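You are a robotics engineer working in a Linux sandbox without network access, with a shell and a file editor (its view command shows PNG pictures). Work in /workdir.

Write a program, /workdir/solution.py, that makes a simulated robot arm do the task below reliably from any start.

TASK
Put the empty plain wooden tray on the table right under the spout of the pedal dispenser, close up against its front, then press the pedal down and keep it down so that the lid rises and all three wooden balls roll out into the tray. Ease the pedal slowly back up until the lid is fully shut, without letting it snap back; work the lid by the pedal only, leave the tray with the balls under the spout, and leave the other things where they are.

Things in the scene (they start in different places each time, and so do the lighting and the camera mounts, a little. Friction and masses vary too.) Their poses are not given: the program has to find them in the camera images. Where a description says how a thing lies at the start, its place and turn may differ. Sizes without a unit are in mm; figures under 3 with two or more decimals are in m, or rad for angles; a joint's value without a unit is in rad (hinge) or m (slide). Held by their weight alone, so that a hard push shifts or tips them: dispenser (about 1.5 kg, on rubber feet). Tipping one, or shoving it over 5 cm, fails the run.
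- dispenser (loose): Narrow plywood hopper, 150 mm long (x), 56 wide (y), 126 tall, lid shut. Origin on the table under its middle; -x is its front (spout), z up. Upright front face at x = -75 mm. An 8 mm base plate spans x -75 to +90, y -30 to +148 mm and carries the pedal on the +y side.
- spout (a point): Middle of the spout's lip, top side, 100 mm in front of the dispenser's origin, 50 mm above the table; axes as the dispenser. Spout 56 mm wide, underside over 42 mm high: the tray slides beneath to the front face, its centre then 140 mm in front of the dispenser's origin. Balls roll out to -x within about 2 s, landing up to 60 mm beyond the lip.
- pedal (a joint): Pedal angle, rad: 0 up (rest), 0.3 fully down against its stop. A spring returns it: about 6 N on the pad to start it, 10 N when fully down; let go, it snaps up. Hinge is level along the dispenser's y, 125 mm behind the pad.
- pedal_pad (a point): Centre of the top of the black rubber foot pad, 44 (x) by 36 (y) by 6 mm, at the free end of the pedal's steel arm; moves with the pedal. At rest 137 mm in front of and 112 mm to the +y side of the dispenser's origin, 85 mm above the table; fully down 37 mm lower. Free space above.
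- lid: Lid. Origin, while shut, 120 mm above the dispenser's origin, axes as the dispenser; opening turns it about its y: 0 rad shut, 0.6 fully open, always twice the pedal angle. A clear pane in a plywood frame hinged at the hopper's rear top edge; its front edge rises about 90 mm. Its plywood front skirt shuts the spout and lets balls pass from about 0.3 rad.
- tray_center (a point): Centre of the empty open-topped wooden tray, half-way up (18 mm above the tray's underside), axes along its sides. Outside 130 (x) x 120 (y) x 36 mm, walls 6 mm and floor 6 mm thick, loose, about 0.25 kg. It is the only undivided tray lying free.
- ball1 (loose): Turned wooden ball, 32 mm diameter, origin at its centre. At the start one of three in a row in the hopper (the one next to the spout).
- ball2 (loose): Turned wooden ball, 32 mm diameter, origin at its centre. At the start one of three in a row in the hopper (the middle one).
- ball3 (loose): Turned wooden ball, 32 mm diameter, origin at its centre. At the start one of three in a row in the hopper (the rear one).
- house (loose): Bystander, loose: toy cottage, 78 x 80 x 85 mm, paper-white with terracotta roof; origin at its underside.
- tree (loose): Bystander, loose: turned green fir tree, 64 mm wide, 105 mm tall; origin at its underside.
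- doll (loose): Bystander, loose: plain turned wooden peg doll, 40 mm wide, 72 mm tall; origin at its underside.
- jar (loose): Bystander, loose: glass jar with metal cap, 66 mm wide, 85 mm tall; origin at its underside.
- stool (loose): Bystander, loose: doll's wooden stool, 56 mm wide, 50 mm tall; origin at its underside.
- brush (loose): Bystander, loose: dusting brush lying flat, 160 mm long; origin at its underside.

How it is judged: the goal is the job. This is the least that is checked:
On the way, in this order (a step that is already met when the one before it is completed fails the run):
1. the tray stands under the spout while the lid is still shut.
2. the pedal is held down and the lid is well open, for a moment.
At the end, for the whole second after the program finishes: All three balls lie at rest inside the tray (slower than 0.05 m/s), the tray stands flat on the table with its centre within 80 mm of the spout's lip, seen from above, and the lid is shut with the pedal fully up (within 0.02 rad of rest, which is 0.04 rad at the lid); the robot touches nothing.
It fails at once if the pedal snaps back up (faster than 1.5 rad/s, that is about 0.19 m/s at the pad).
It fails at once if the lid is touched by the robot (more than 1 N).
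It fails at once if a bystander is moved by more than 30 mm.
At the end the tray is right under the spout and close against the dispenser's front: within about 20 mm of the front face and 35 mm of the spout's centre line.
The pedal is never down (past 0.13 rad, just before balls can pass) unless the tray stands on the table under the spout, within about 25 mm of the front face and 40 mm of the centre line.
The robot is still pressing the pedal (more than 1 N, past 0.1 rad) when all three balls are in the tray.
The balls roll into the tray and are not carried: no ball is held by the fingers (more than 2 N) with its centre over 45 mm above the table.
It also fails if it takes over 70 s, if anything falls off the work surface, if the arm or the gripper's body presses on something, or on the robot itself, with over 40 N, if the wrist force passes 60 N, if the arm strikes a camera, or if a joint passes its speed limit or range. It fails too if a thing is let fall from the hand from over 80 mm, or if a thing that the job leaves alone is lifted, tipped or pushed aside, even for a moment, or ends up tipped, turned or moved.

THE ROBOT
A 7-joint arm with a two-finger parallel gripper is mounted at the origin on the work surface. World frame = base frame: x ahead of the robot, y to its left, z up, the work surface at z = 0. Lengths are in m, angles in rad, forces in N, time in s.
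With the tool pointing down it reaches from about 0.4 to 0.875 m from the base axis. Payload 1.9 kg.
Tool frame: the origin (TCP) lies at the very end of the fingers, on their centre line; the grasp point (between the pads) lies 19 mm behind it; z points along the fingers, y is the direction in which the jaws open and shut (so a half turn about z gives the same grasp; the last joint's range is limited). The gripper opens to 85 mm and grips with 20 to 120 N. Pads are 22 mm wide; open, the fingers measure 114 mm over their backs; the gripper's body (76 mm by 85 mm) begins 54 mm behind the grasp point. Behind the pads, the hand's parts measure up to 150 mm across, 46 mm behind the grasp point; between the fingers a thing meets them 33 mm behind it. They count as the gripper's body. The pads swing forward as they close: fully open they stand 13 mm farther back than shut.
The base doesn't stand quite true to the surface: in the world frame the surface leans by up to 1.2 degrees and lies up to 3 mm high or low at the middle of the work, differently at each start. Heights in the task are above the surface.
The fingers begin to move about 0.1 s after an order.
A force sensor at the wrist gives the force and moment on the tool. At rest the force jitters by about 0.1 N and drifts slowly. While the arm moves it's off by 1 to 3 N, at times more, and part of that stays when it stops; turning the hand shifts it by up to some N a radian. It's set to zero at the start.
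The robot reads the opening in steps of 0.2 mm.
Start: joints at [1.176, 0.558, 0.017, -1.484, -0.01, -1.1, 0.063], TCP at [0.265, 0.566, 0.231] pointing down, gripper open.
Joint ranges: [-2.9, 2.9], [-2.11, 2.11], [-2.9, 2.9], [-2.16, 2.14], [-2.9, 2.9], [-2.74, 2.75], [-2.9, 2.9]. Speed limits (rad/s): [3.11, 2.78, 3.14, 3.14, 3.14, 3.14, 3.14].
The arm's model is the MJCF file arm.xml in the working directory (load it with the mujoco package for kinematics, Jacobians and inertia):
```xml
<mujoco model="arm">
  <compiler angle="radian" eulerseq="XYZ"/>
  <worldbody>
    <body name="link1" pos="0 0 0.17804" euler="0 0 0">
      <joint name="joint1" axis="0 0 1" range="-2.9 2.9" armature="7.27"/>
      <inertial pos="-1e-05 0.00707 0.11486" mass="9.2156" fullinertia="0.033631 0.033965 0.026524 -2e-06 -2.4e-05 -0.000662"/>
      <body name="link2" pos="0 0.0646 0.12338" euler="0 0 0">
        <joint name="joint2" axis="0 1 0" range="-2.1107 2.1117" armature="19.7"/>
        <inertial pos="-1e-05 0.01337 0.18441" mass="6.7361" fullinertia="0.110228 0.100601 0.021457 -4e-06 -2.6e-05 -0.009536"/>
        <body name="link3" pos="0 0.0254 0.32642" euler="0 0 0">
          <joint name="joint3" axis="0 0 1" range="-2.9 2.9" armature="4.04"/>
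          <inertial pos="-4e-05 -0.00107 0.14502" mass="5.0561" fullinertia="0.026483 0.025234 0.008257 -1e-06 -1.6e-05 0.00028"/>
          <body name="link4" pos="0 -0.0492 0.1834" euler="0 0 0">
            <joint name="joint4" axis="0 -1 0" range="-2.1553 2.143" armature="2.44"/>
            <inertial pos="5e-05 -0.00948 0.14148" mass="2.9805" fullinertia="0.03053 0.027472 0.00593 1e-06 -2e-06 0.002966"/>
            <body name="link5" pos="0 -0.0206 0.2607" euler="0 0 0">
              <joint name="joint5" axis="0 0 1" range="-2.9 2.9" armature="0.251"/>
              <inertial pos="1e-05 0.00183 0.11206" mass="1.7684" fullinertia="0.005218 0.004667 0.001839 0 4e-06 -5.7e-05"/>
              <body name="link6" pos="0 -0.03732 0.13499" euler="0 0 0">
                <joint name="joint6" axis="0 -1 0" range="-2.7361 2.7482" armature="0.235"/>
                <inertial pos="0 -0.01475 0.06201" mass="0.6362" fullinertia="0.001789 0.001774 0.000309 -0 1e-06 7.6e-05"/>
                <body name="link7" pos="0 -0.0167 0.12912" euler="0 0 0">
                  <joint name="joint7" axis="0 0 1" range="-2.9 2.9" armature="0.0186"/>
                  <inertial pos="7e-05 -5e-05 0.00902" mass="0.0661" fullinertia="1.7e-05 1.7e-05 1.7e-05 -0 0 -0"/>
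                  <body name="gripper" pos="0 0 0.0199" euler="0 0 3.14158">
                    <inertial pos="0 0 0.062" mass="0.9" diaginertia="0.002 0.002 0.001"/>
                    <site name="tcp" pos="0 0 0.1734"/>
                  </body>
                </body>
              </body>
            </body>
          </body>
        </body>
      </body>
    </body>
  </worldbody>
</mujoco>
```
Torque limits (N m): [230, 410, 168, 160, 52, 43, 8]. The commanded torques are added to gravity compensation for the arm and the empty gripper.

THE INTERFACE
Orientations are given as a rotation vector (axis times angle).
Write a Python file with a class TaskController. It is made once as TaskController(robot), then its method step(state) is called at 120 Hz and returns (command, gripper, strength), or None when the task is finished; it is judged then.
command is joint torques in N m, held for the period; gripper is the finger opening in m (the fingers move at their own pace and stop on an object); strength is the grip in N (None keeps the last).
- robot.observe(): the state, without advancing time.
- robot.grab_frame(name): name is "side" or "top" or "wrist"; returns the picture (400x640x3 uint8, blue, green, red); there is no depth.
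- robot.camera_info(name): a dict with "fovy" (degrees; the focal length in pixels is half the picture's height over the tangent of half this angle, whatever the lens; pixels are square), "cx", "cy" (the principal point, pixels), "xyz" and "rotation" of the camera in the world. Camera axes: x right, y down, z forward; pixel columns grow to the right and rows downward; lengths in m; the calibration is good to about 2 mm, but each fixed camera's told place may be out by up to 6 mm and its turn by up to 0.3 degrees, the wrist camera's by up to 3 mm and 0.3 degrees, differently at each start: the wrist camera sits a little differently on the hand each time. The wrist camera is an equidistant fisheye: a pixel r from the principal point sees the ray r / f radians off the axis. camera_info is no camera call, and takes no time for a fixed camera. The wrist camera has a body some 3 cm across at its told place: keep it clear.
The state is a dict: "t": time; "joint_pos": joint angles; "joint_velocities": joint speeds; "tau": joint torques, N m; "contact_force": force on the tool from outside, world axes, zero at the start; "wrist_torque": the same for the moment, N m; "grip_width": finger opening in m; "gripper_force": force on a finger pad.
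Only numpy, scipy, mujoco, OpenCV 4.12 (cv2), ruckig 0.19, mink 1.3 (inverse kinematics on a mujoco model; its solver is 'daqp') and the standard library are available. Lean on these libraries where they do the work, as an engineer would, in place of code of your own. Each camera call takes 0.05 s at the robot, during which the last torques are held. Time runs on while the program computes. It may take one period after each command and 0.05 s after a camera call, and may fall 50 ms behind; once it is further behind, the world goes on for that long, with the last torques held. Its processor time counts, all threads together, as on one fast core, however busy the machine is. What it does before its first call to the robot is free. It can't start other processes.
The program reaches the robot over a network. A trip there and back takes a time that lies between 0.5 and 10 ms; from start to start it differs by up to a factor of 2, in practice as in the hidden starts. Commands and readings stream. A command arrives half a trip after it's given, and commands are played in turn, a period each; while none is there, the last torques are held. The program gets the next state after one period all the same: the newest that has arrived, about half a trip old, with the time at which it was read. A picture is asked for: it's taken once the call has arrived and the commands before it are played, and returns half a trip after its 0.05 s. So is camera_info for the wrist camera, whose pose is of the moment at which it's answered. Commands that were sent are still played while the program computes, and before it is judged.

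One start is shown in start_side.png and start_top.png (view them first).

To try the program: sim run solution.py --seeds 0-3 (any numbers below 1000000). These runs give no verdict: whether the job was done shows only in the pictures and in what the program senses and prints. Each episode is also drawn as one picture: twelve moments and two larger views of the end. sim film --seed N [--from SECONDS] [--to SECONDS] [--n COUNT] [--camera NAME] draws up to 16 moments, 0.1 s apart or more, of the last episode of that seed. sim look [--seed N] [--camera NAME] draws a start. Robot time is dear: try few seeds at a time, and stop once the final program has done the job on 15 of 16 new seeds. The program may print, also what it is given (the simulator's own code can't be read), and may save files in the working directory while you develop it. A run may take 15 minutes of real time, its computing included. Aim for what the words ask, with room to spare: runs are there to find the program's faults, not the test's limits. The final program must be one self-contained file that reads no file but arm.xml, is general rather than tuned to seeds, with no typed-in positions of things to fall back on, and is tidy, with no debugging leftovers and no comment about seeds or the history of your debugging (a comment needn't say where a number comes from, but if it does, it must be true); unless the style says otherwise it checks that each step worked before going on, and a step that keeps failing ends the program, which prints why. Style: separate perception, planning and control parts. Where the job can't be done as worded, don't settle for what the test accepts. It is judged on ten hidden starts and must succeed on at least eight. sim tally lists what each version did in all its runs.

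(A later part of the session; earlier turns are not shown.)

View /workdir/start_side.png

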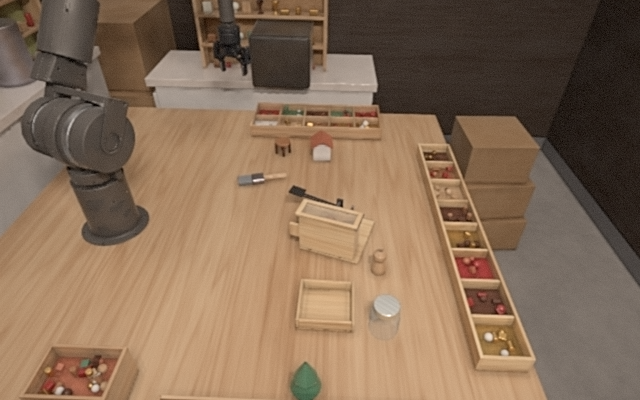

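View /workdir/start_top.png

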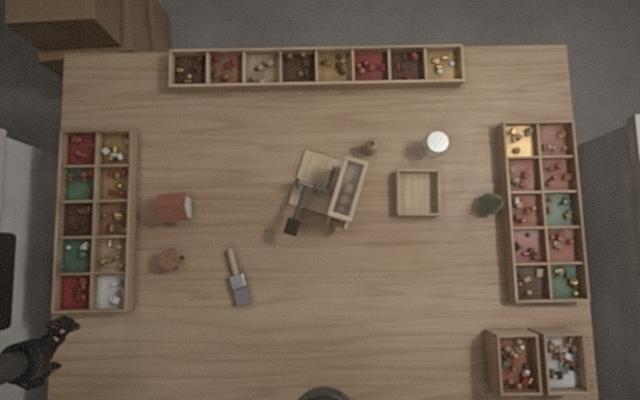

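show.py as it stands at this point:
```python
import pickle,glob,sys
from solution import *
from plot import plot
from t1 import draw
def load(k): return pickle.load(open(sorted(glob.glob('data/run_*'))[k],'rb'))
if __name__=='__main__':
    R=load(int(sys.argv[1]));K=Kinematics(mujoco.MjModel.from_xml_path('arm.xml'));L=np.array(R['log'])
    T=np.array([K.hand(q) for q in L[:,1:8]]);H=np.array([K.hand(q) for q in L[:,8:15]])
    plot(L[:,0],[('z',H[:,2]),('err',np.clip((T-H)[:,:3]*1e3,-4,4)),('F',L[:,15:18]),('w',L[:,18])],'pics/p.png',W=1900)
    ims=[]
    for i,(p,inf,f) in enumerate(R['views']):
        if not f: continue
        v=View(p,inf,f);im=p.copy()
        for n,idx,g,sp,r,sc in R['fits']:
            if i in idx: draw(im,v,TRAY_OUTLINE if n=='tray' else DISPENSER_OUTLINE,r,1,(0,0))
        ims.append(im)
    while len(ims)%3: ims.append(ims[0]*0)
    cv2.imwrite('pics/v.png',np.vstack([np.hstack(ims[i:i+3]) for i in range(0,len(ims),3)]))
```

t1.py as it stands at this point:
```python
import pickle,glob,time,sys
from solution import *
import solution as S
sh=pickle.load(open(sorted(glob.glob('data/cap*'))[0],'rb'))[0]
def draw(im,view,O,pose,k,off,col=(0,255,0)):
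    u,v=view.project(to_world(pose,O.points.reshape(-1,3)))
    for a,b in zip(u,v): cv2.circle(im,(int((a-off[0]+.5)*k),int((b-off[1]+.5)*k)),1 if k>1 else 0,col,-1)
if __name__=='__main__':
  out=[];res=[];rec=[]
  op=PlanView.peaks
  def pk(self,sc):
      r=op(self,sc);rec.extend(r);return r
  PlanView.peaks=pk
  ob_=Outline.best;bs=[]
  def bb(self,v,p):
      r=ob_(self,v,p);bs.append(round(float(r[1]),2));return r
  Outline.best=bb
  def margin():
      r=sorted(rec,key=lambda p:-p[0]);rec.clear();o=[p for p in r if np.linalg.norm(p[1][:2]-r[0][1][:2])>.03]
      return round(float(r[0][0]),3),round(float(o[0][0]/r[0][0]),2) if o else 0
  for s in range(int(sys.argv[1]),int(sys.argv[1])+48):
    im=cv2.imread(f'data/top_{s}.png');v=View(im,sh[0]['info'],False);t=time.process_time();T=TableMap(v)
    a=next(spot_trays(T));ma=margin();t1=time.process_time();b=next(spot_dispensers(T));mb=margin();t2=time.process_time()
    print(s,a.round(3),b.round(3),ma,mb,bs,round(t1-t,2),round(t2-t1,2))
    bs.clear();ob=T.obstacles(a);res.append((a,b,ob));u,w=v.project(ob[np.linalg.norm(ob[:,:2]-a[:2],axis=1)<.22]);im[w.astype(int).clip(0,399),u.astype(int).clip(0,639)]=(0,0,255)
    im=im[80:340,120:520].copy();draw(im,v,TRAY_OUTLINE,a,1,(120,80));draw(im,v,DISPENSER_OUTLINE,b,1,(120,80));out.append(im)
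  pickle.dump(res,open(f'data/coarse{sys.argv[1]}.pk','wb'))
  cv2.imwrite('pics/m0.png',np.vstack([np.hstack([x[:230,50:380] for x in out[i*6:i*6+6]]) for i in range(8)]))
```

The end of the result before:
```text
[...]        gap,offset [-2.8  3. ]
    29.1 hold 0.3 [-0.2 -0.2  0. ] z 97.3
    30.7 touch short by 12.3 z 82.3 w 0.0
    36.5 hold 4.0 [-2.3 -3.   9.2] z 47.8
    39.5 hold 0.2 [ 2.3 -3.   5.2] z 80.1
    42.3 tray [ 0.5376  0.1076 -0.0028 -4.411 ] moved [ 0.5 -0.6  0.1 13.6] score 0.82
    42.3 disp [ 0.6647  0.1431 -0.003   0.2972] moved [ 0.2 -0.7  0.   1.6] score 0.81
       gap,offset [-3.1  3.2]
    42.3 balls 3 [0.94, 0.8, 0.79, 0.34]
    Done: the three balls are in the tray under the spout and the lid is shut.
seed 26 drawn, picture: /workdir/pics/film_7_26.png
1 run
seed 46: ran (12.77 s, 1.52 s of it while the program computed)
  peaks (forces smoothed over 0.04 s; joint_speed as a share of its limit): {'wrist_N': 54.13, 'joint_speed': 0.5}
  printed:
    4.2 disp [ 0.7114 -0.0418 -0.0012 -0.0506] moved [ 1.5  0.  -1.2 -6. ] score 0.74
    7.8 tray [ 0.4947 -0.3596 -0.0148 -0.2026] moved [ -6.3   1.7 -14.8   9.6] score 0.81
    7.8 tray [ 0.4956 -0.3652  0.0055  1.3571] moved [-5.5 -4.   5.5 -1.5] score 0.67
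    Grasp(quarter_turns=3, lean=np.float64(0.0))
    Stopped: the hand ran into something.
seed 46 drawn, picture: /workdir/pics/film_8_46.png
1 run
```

```bash
cd /workdir; python show.py -3; cp pics/p.png pics/p19.png; cp pics/v.png pics/v19.png; python show.py -1; sim film --seed 19 --from 14.5 --n 6 --camera wrist
```

View /workdir/pics/film_6_19.png

View /workdir/pics/p19.png

View /workdir/pics/v.png

View /workdir/pics/p.png

```text
picture: /workdir/pics/part_0_19.png
```

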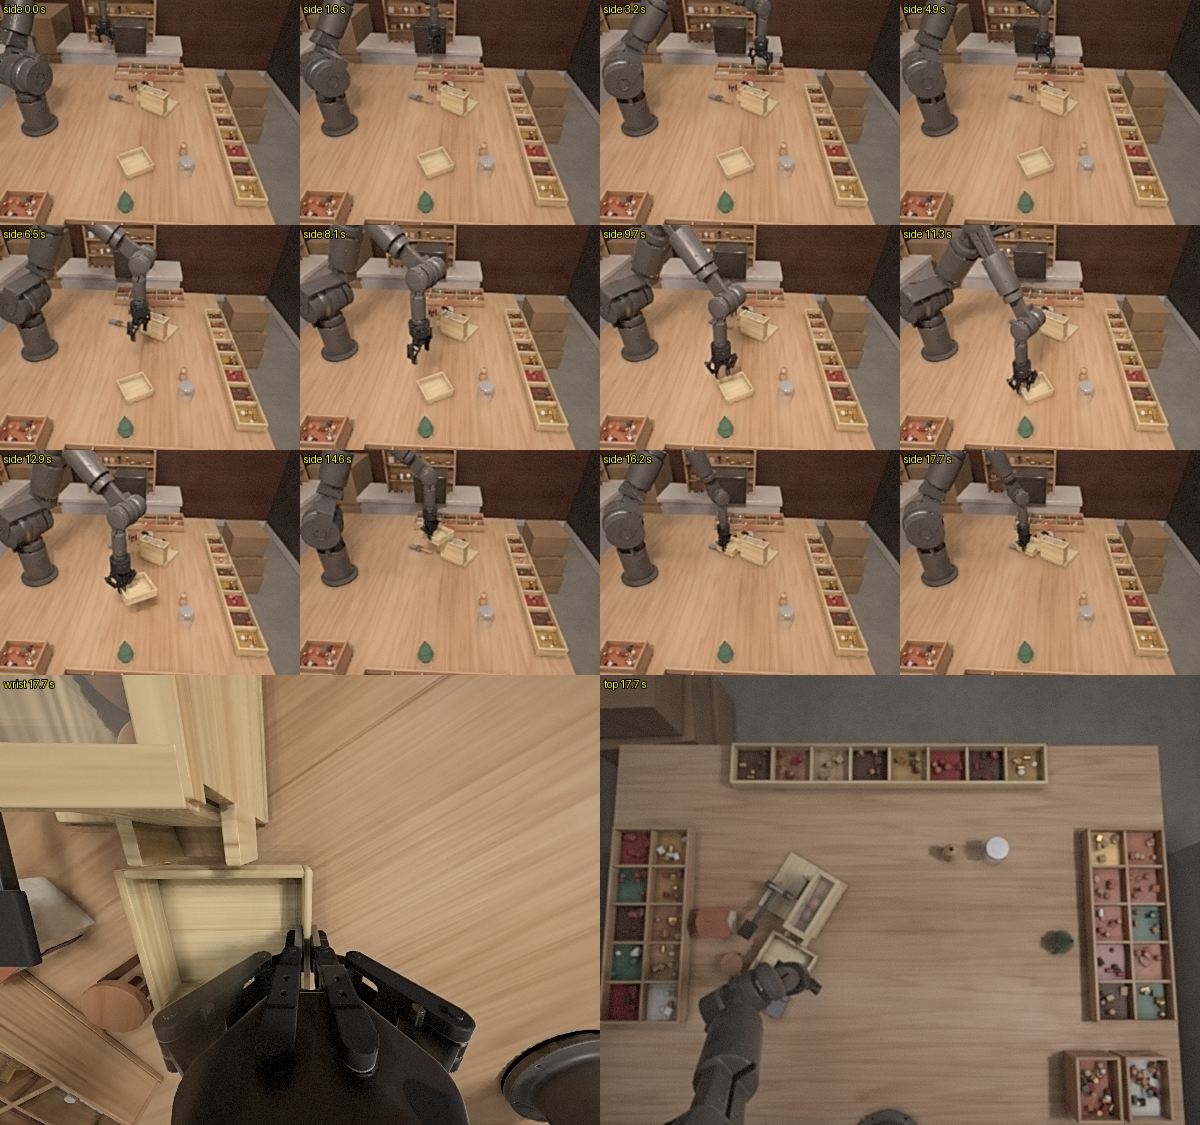

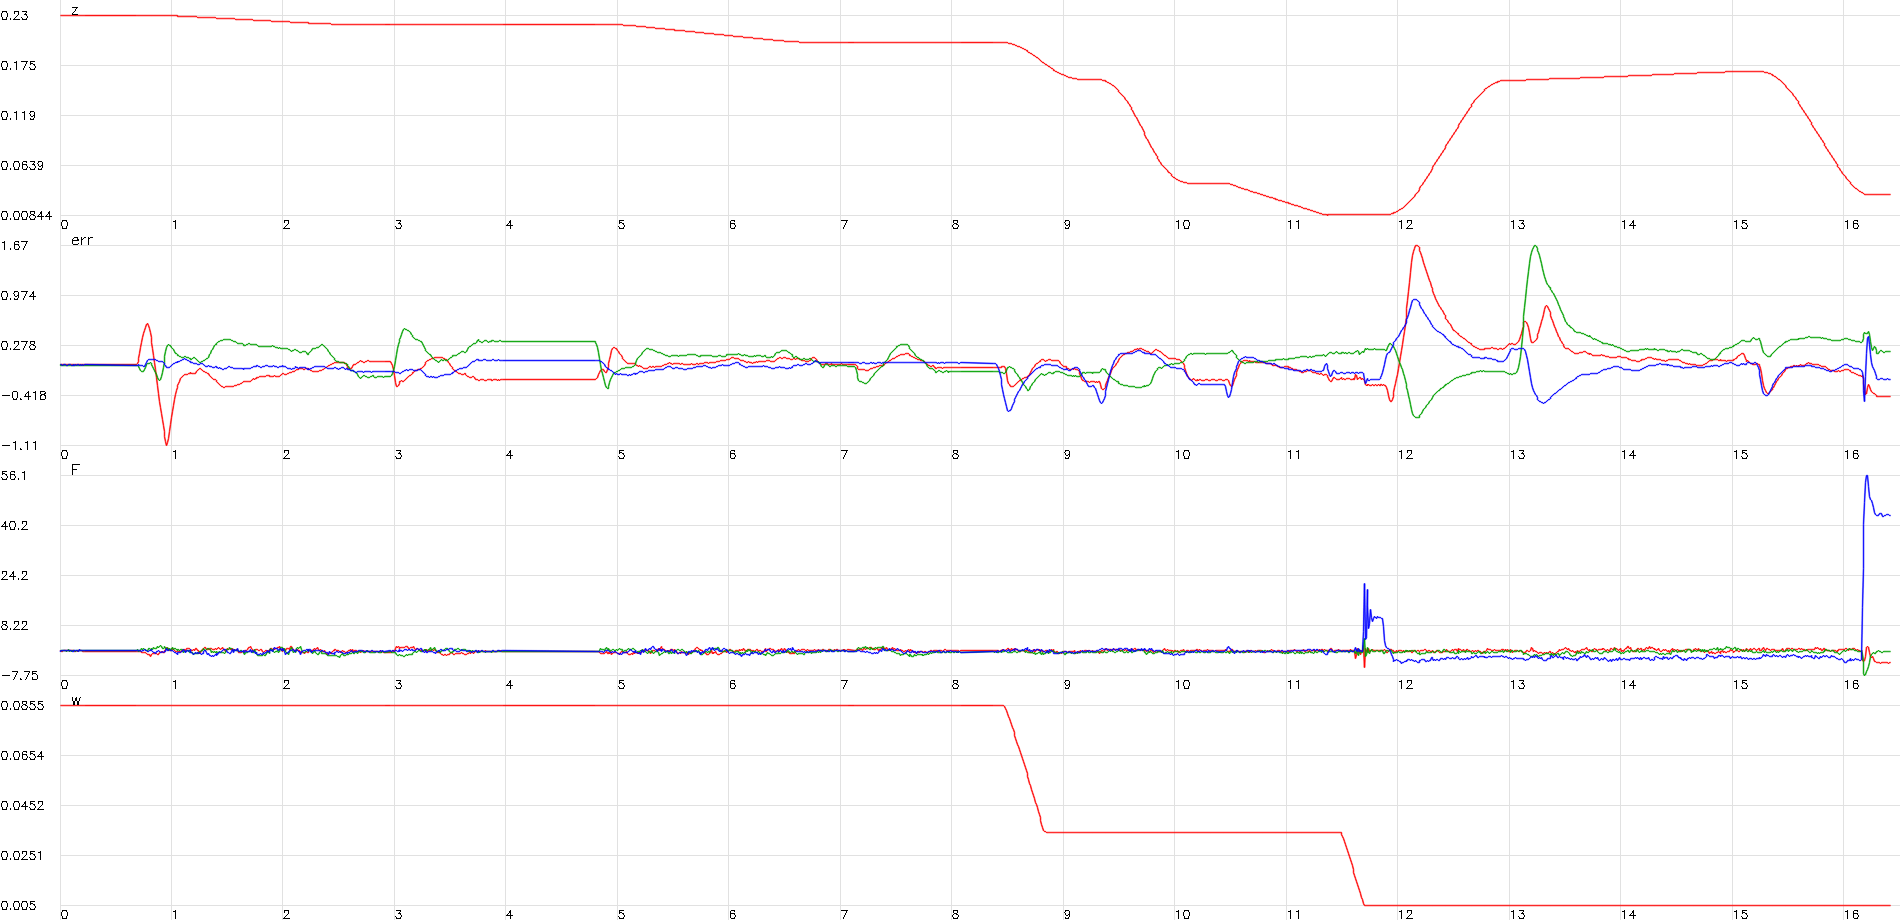

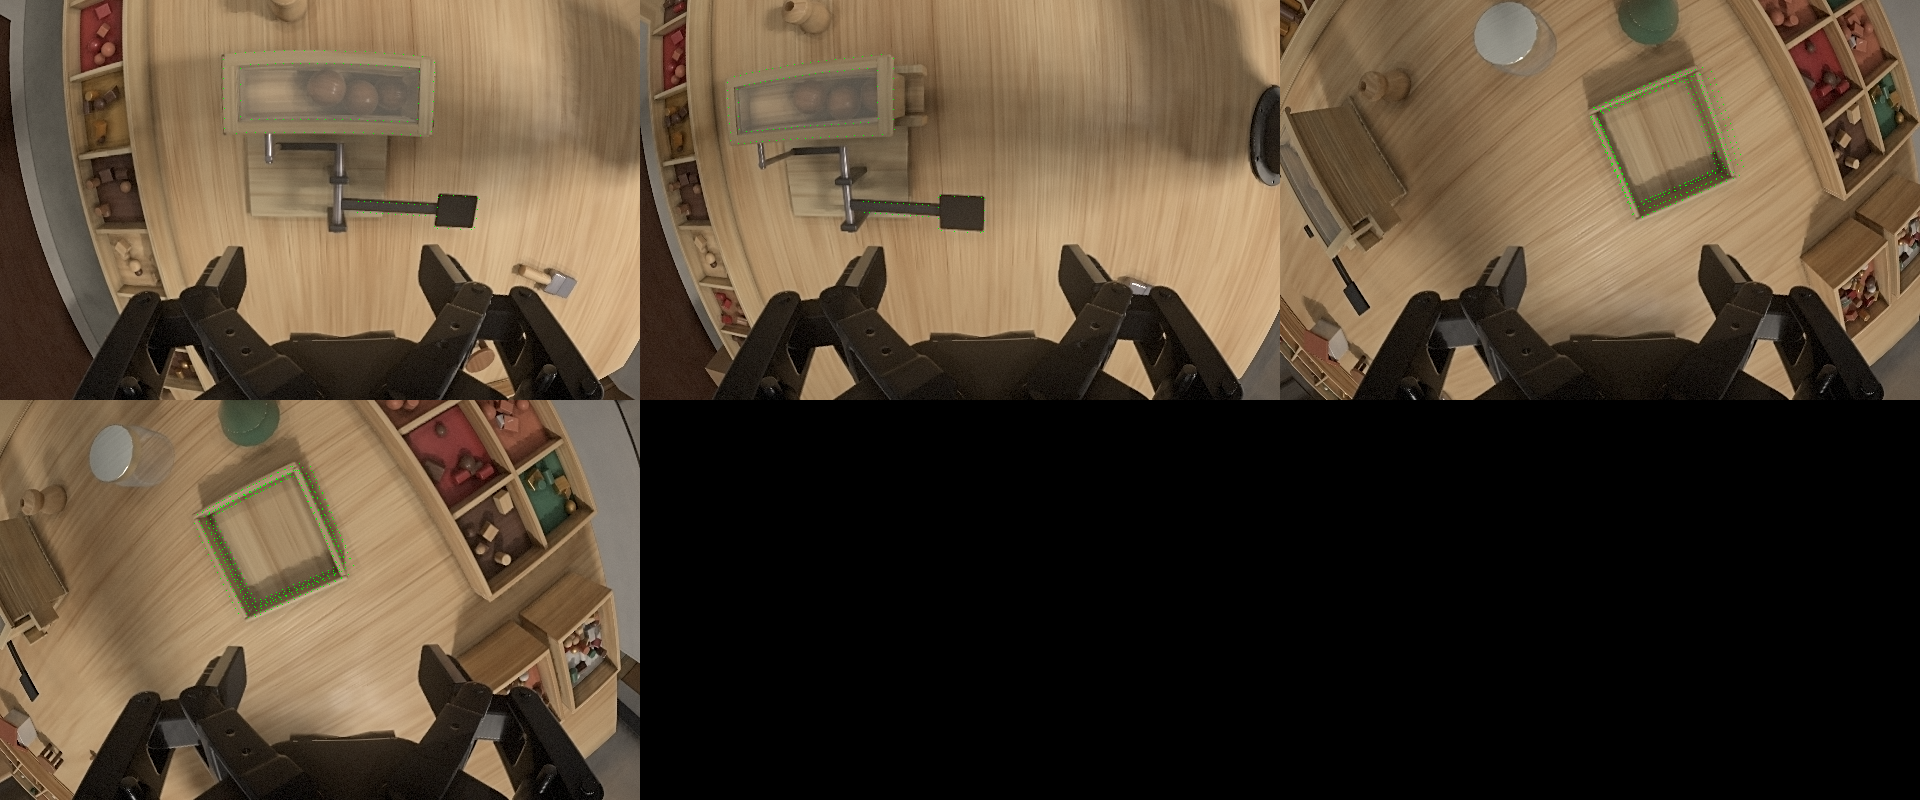

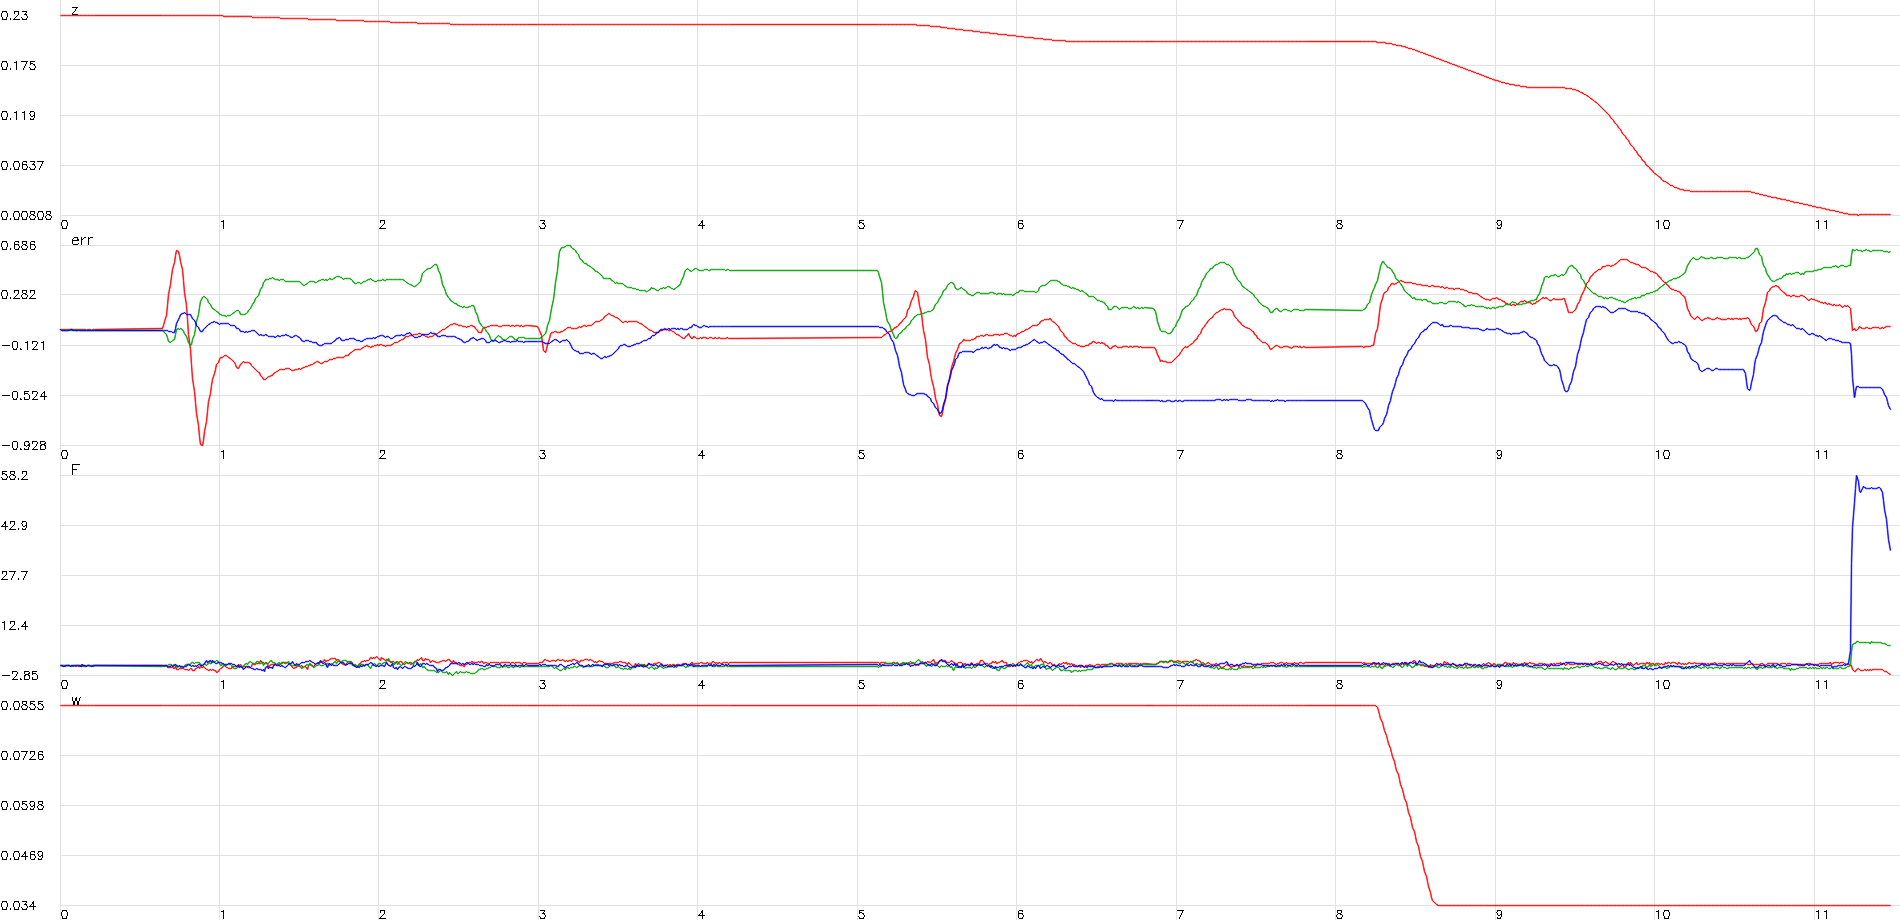

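```bash
cd /workdir; cat > an4.py <<'E'
from show import *
fs=sorted(glob.glob('data/run_*'));out=[]
for k in range(1,len(fs)):
    R=load(k)
    n,idx,g,sp,r,sc=[f for f in R['fits'] if f[0]=='tray' and len(f[1])==2][0]
    for i in idx:
        v=View(*R['views'][i]);u,w=map(int,v.project(r[None,:3]+[0,0,.02]).__iter__()) if 0 else [int(a[0]) for a in v.project(r[None,:3]+[0,0,.02])]
        out.append(cv2.resize(cv2.copyMakeBorder(R['views'][i][0],100,100,100,100,0)[w+5:w+195,u+5:u+195],None,fx=2.5,fy=2.5,interpolation=cv2.INTER_CUBIC))
while len(out)%4: out.append(out[0]*0)
cv2.imwrite('pics/z0.png',np.vstack([np.hstack(out[i:i+4]) for i in range(0,len(out),4)]))
E
python an4.py
```

View /workdir/pics/z0.png

View /workdir/pics/v19.png

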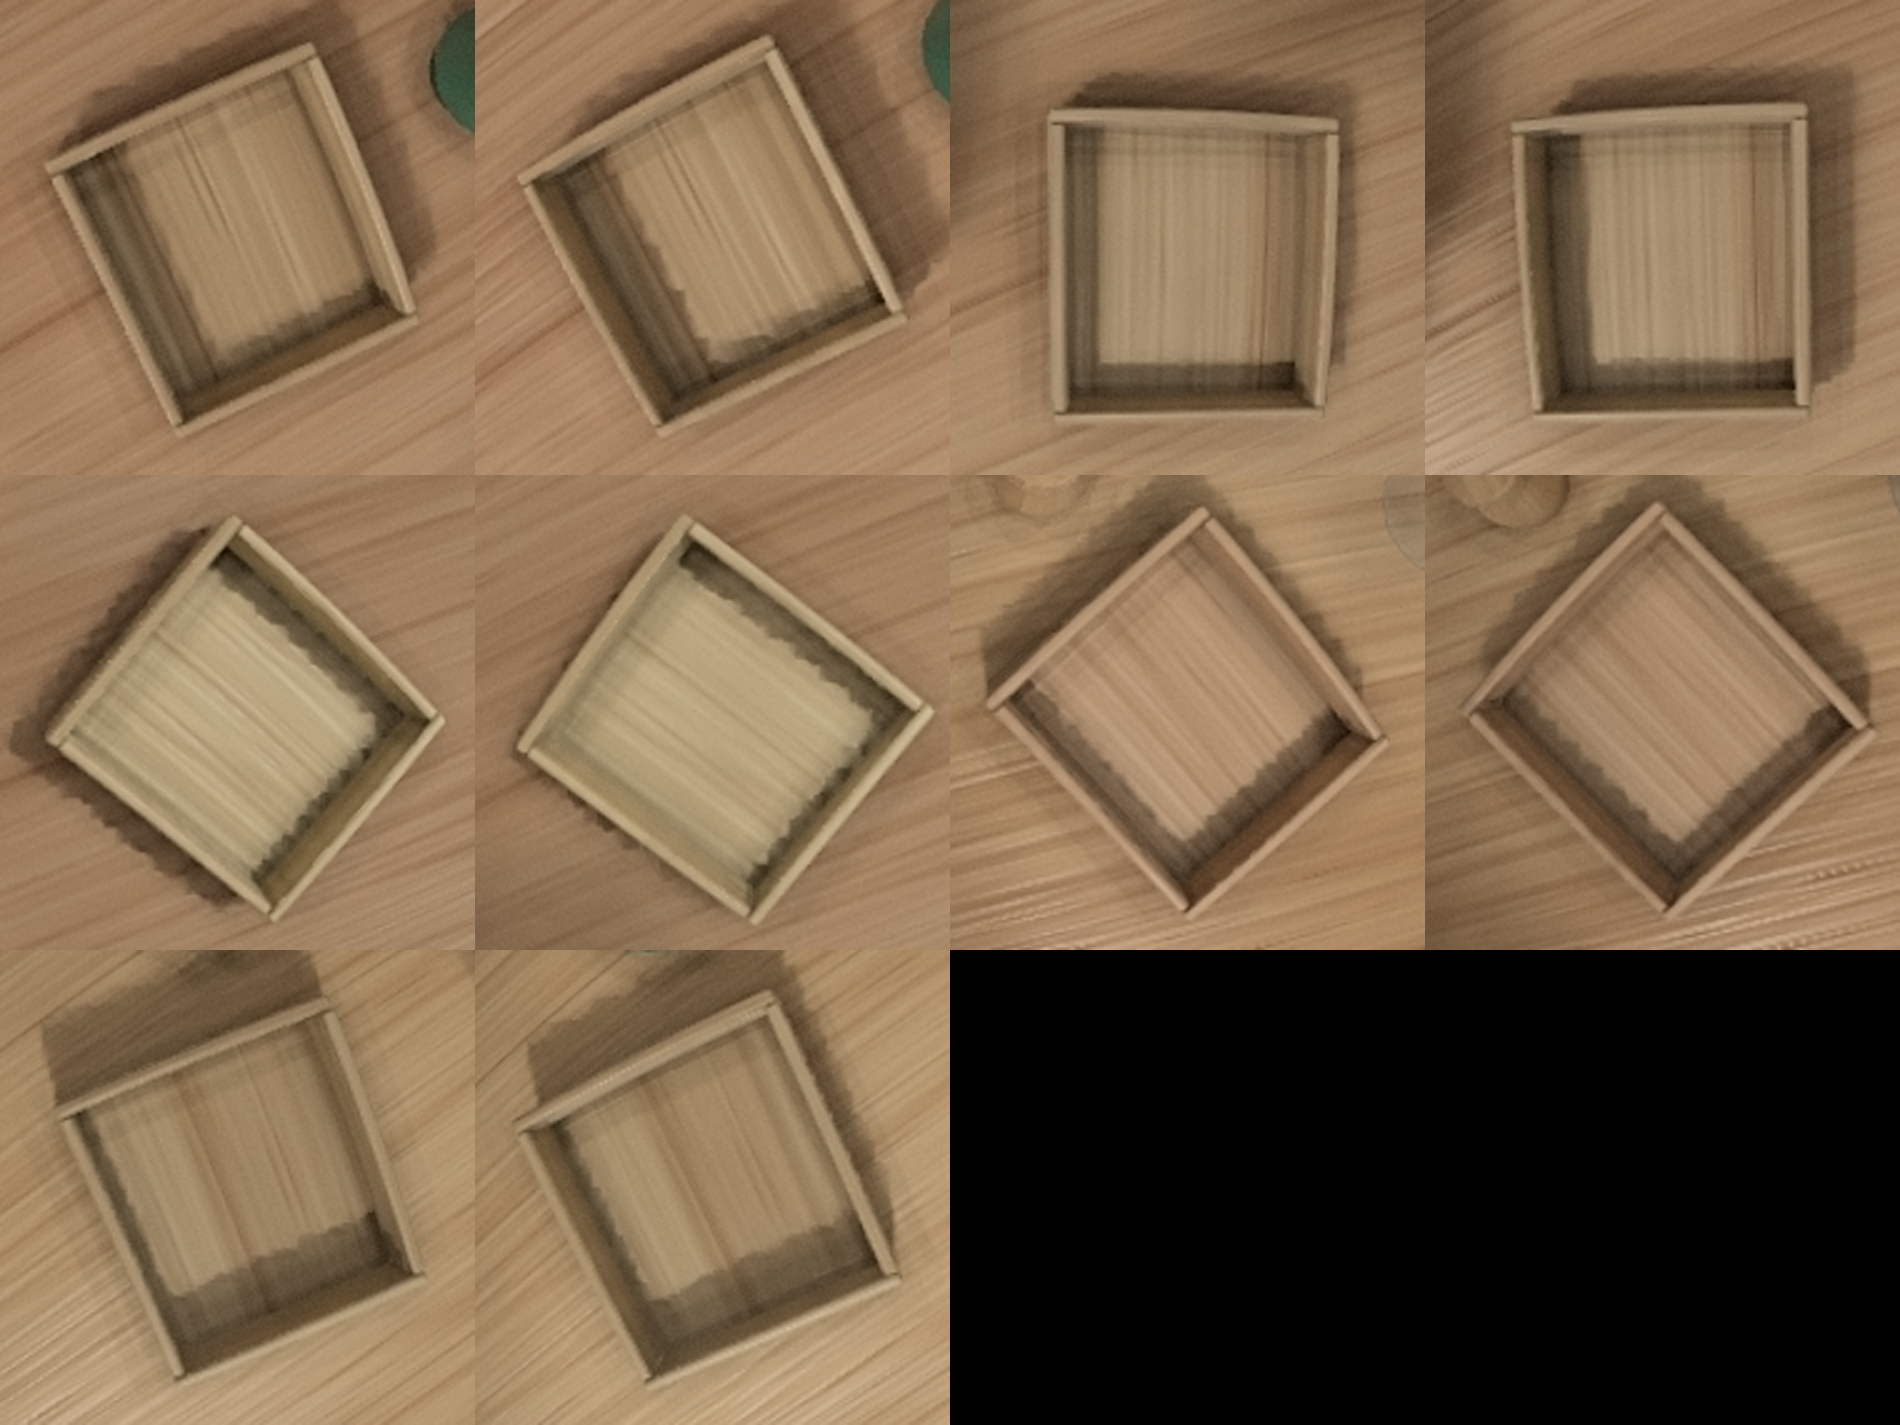

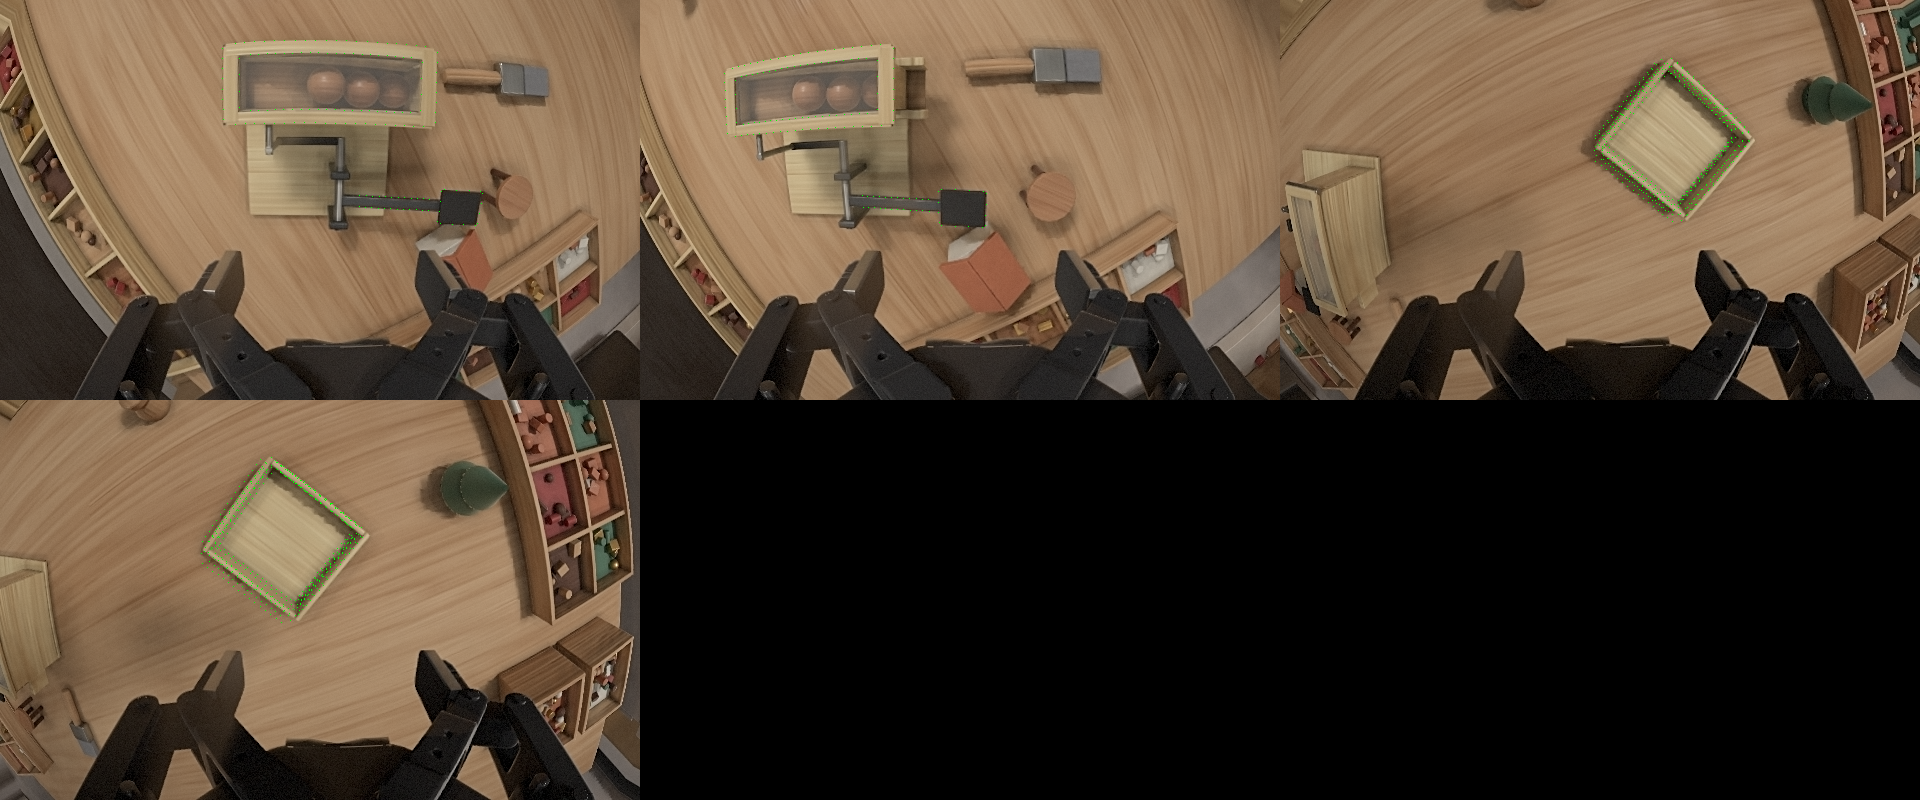

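```bash
cd /workdir; for s in $(seq 48 143); do f=$(sim look --seed $s --camera top | awk '{print $2}'); mv $f data/top_$s.png; done
python t1.py 48 > o48.txt & python t1.py 96 > o96.txt; wait; cat o48.txt o96.txt | awk '{print}' | cut -c1-130 | python -c "
import sys,re
for l in sys.stdin:
    n=[float(x) for x in re.findall(r'-?\d+\.?\d*',l)]
    if not(.38<n[1]<.72 and -.42<n[2]<-.05 and .55<n[5]<.8 and -.9<n[8]<.7) or n[10]>.7 or max(n[13:-2])<.76: print(l,end='')"
cat > an5.py <<'E'
from t1 import *
res=sum([pickle.load(open(f'data/coarse{k}.pk','rb')) for k in (0,48,96)],[]);out=[]
for s,(a,b,ob) in enumerate(res):
    im=cv2.imread(f'data/top_{s}.png');v=View(im,sh[0]['info'],False)
    P=to_world(b,grid(np.arange(-.05,-.33,-.002),np.arange(.16,-.16,-.002),[0.01])[:,:,0]);o=cv2.remap(im,*v.project(P),cv2.INTER_CUBIC)
    o=cv2.convertScaleAbs(o,alpha=1.4)
    px=lambda x,y:(int((.16-y)/.002),int((-.05-x)/.002))
    cv2.rectangle(o,px(-.075,.06),px(-.205,-.06),(0,255,0));cv2.line(o,px(-.24,.06),px(-.24,-.06),(0,0,255));cv2.putText(o,str(s),(120,135),0,.5,(255,255,255));out.append(o[:140,:160])
cv2.imwrite('pics/m0.png',np.vstack([np.hstack(out[i:i+12]) for i in range(0,144,12)]))
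E
python an5.py
```

View /workdir/pics/m0.png

```text
97 [ 0.56  -0.155  0.    -0.121] [0.626 0.184 0.    0.707] (0.211, 0.32) (0.367, 0.94) [0.87, 0.55, 0.58, 0.63, 0.56] 1.56 0.56
121 [ 0.621 -0.382  0.    -0.554] [0.703 0.014 0.    0.319] (0.228, 0.53) (0.239, 0.79) [0.74, 0.51, 0.49, 0.49, 0.48] 1.18 0.35
127 [ 0.507 -0.239  0.     0.476] [0.628 0.086 0.    0.748] (0.276, 0.25) (0.304, 0.8) [0.79, 0.55, 0.54, 0.49, 0.53] 1.21 0.37
132 [ 0.532 -0.193  0.    -0.544] [0.704 0.02  0.    0.068] (0.105, 0.73) (0.293, 0.67) [0.82, 0.51, 0.64, 0.37, 0.62, 0.6] 1.34 0
134 [ 0.454 -0.112  0.     0.23 ] [0.709 0.08  0.    0.11 ] (0.084, 0.89) (0.327, 0.59) [0.83, 0.64, 0.61, 0.67, 0.39, 0.39] 1.08
```

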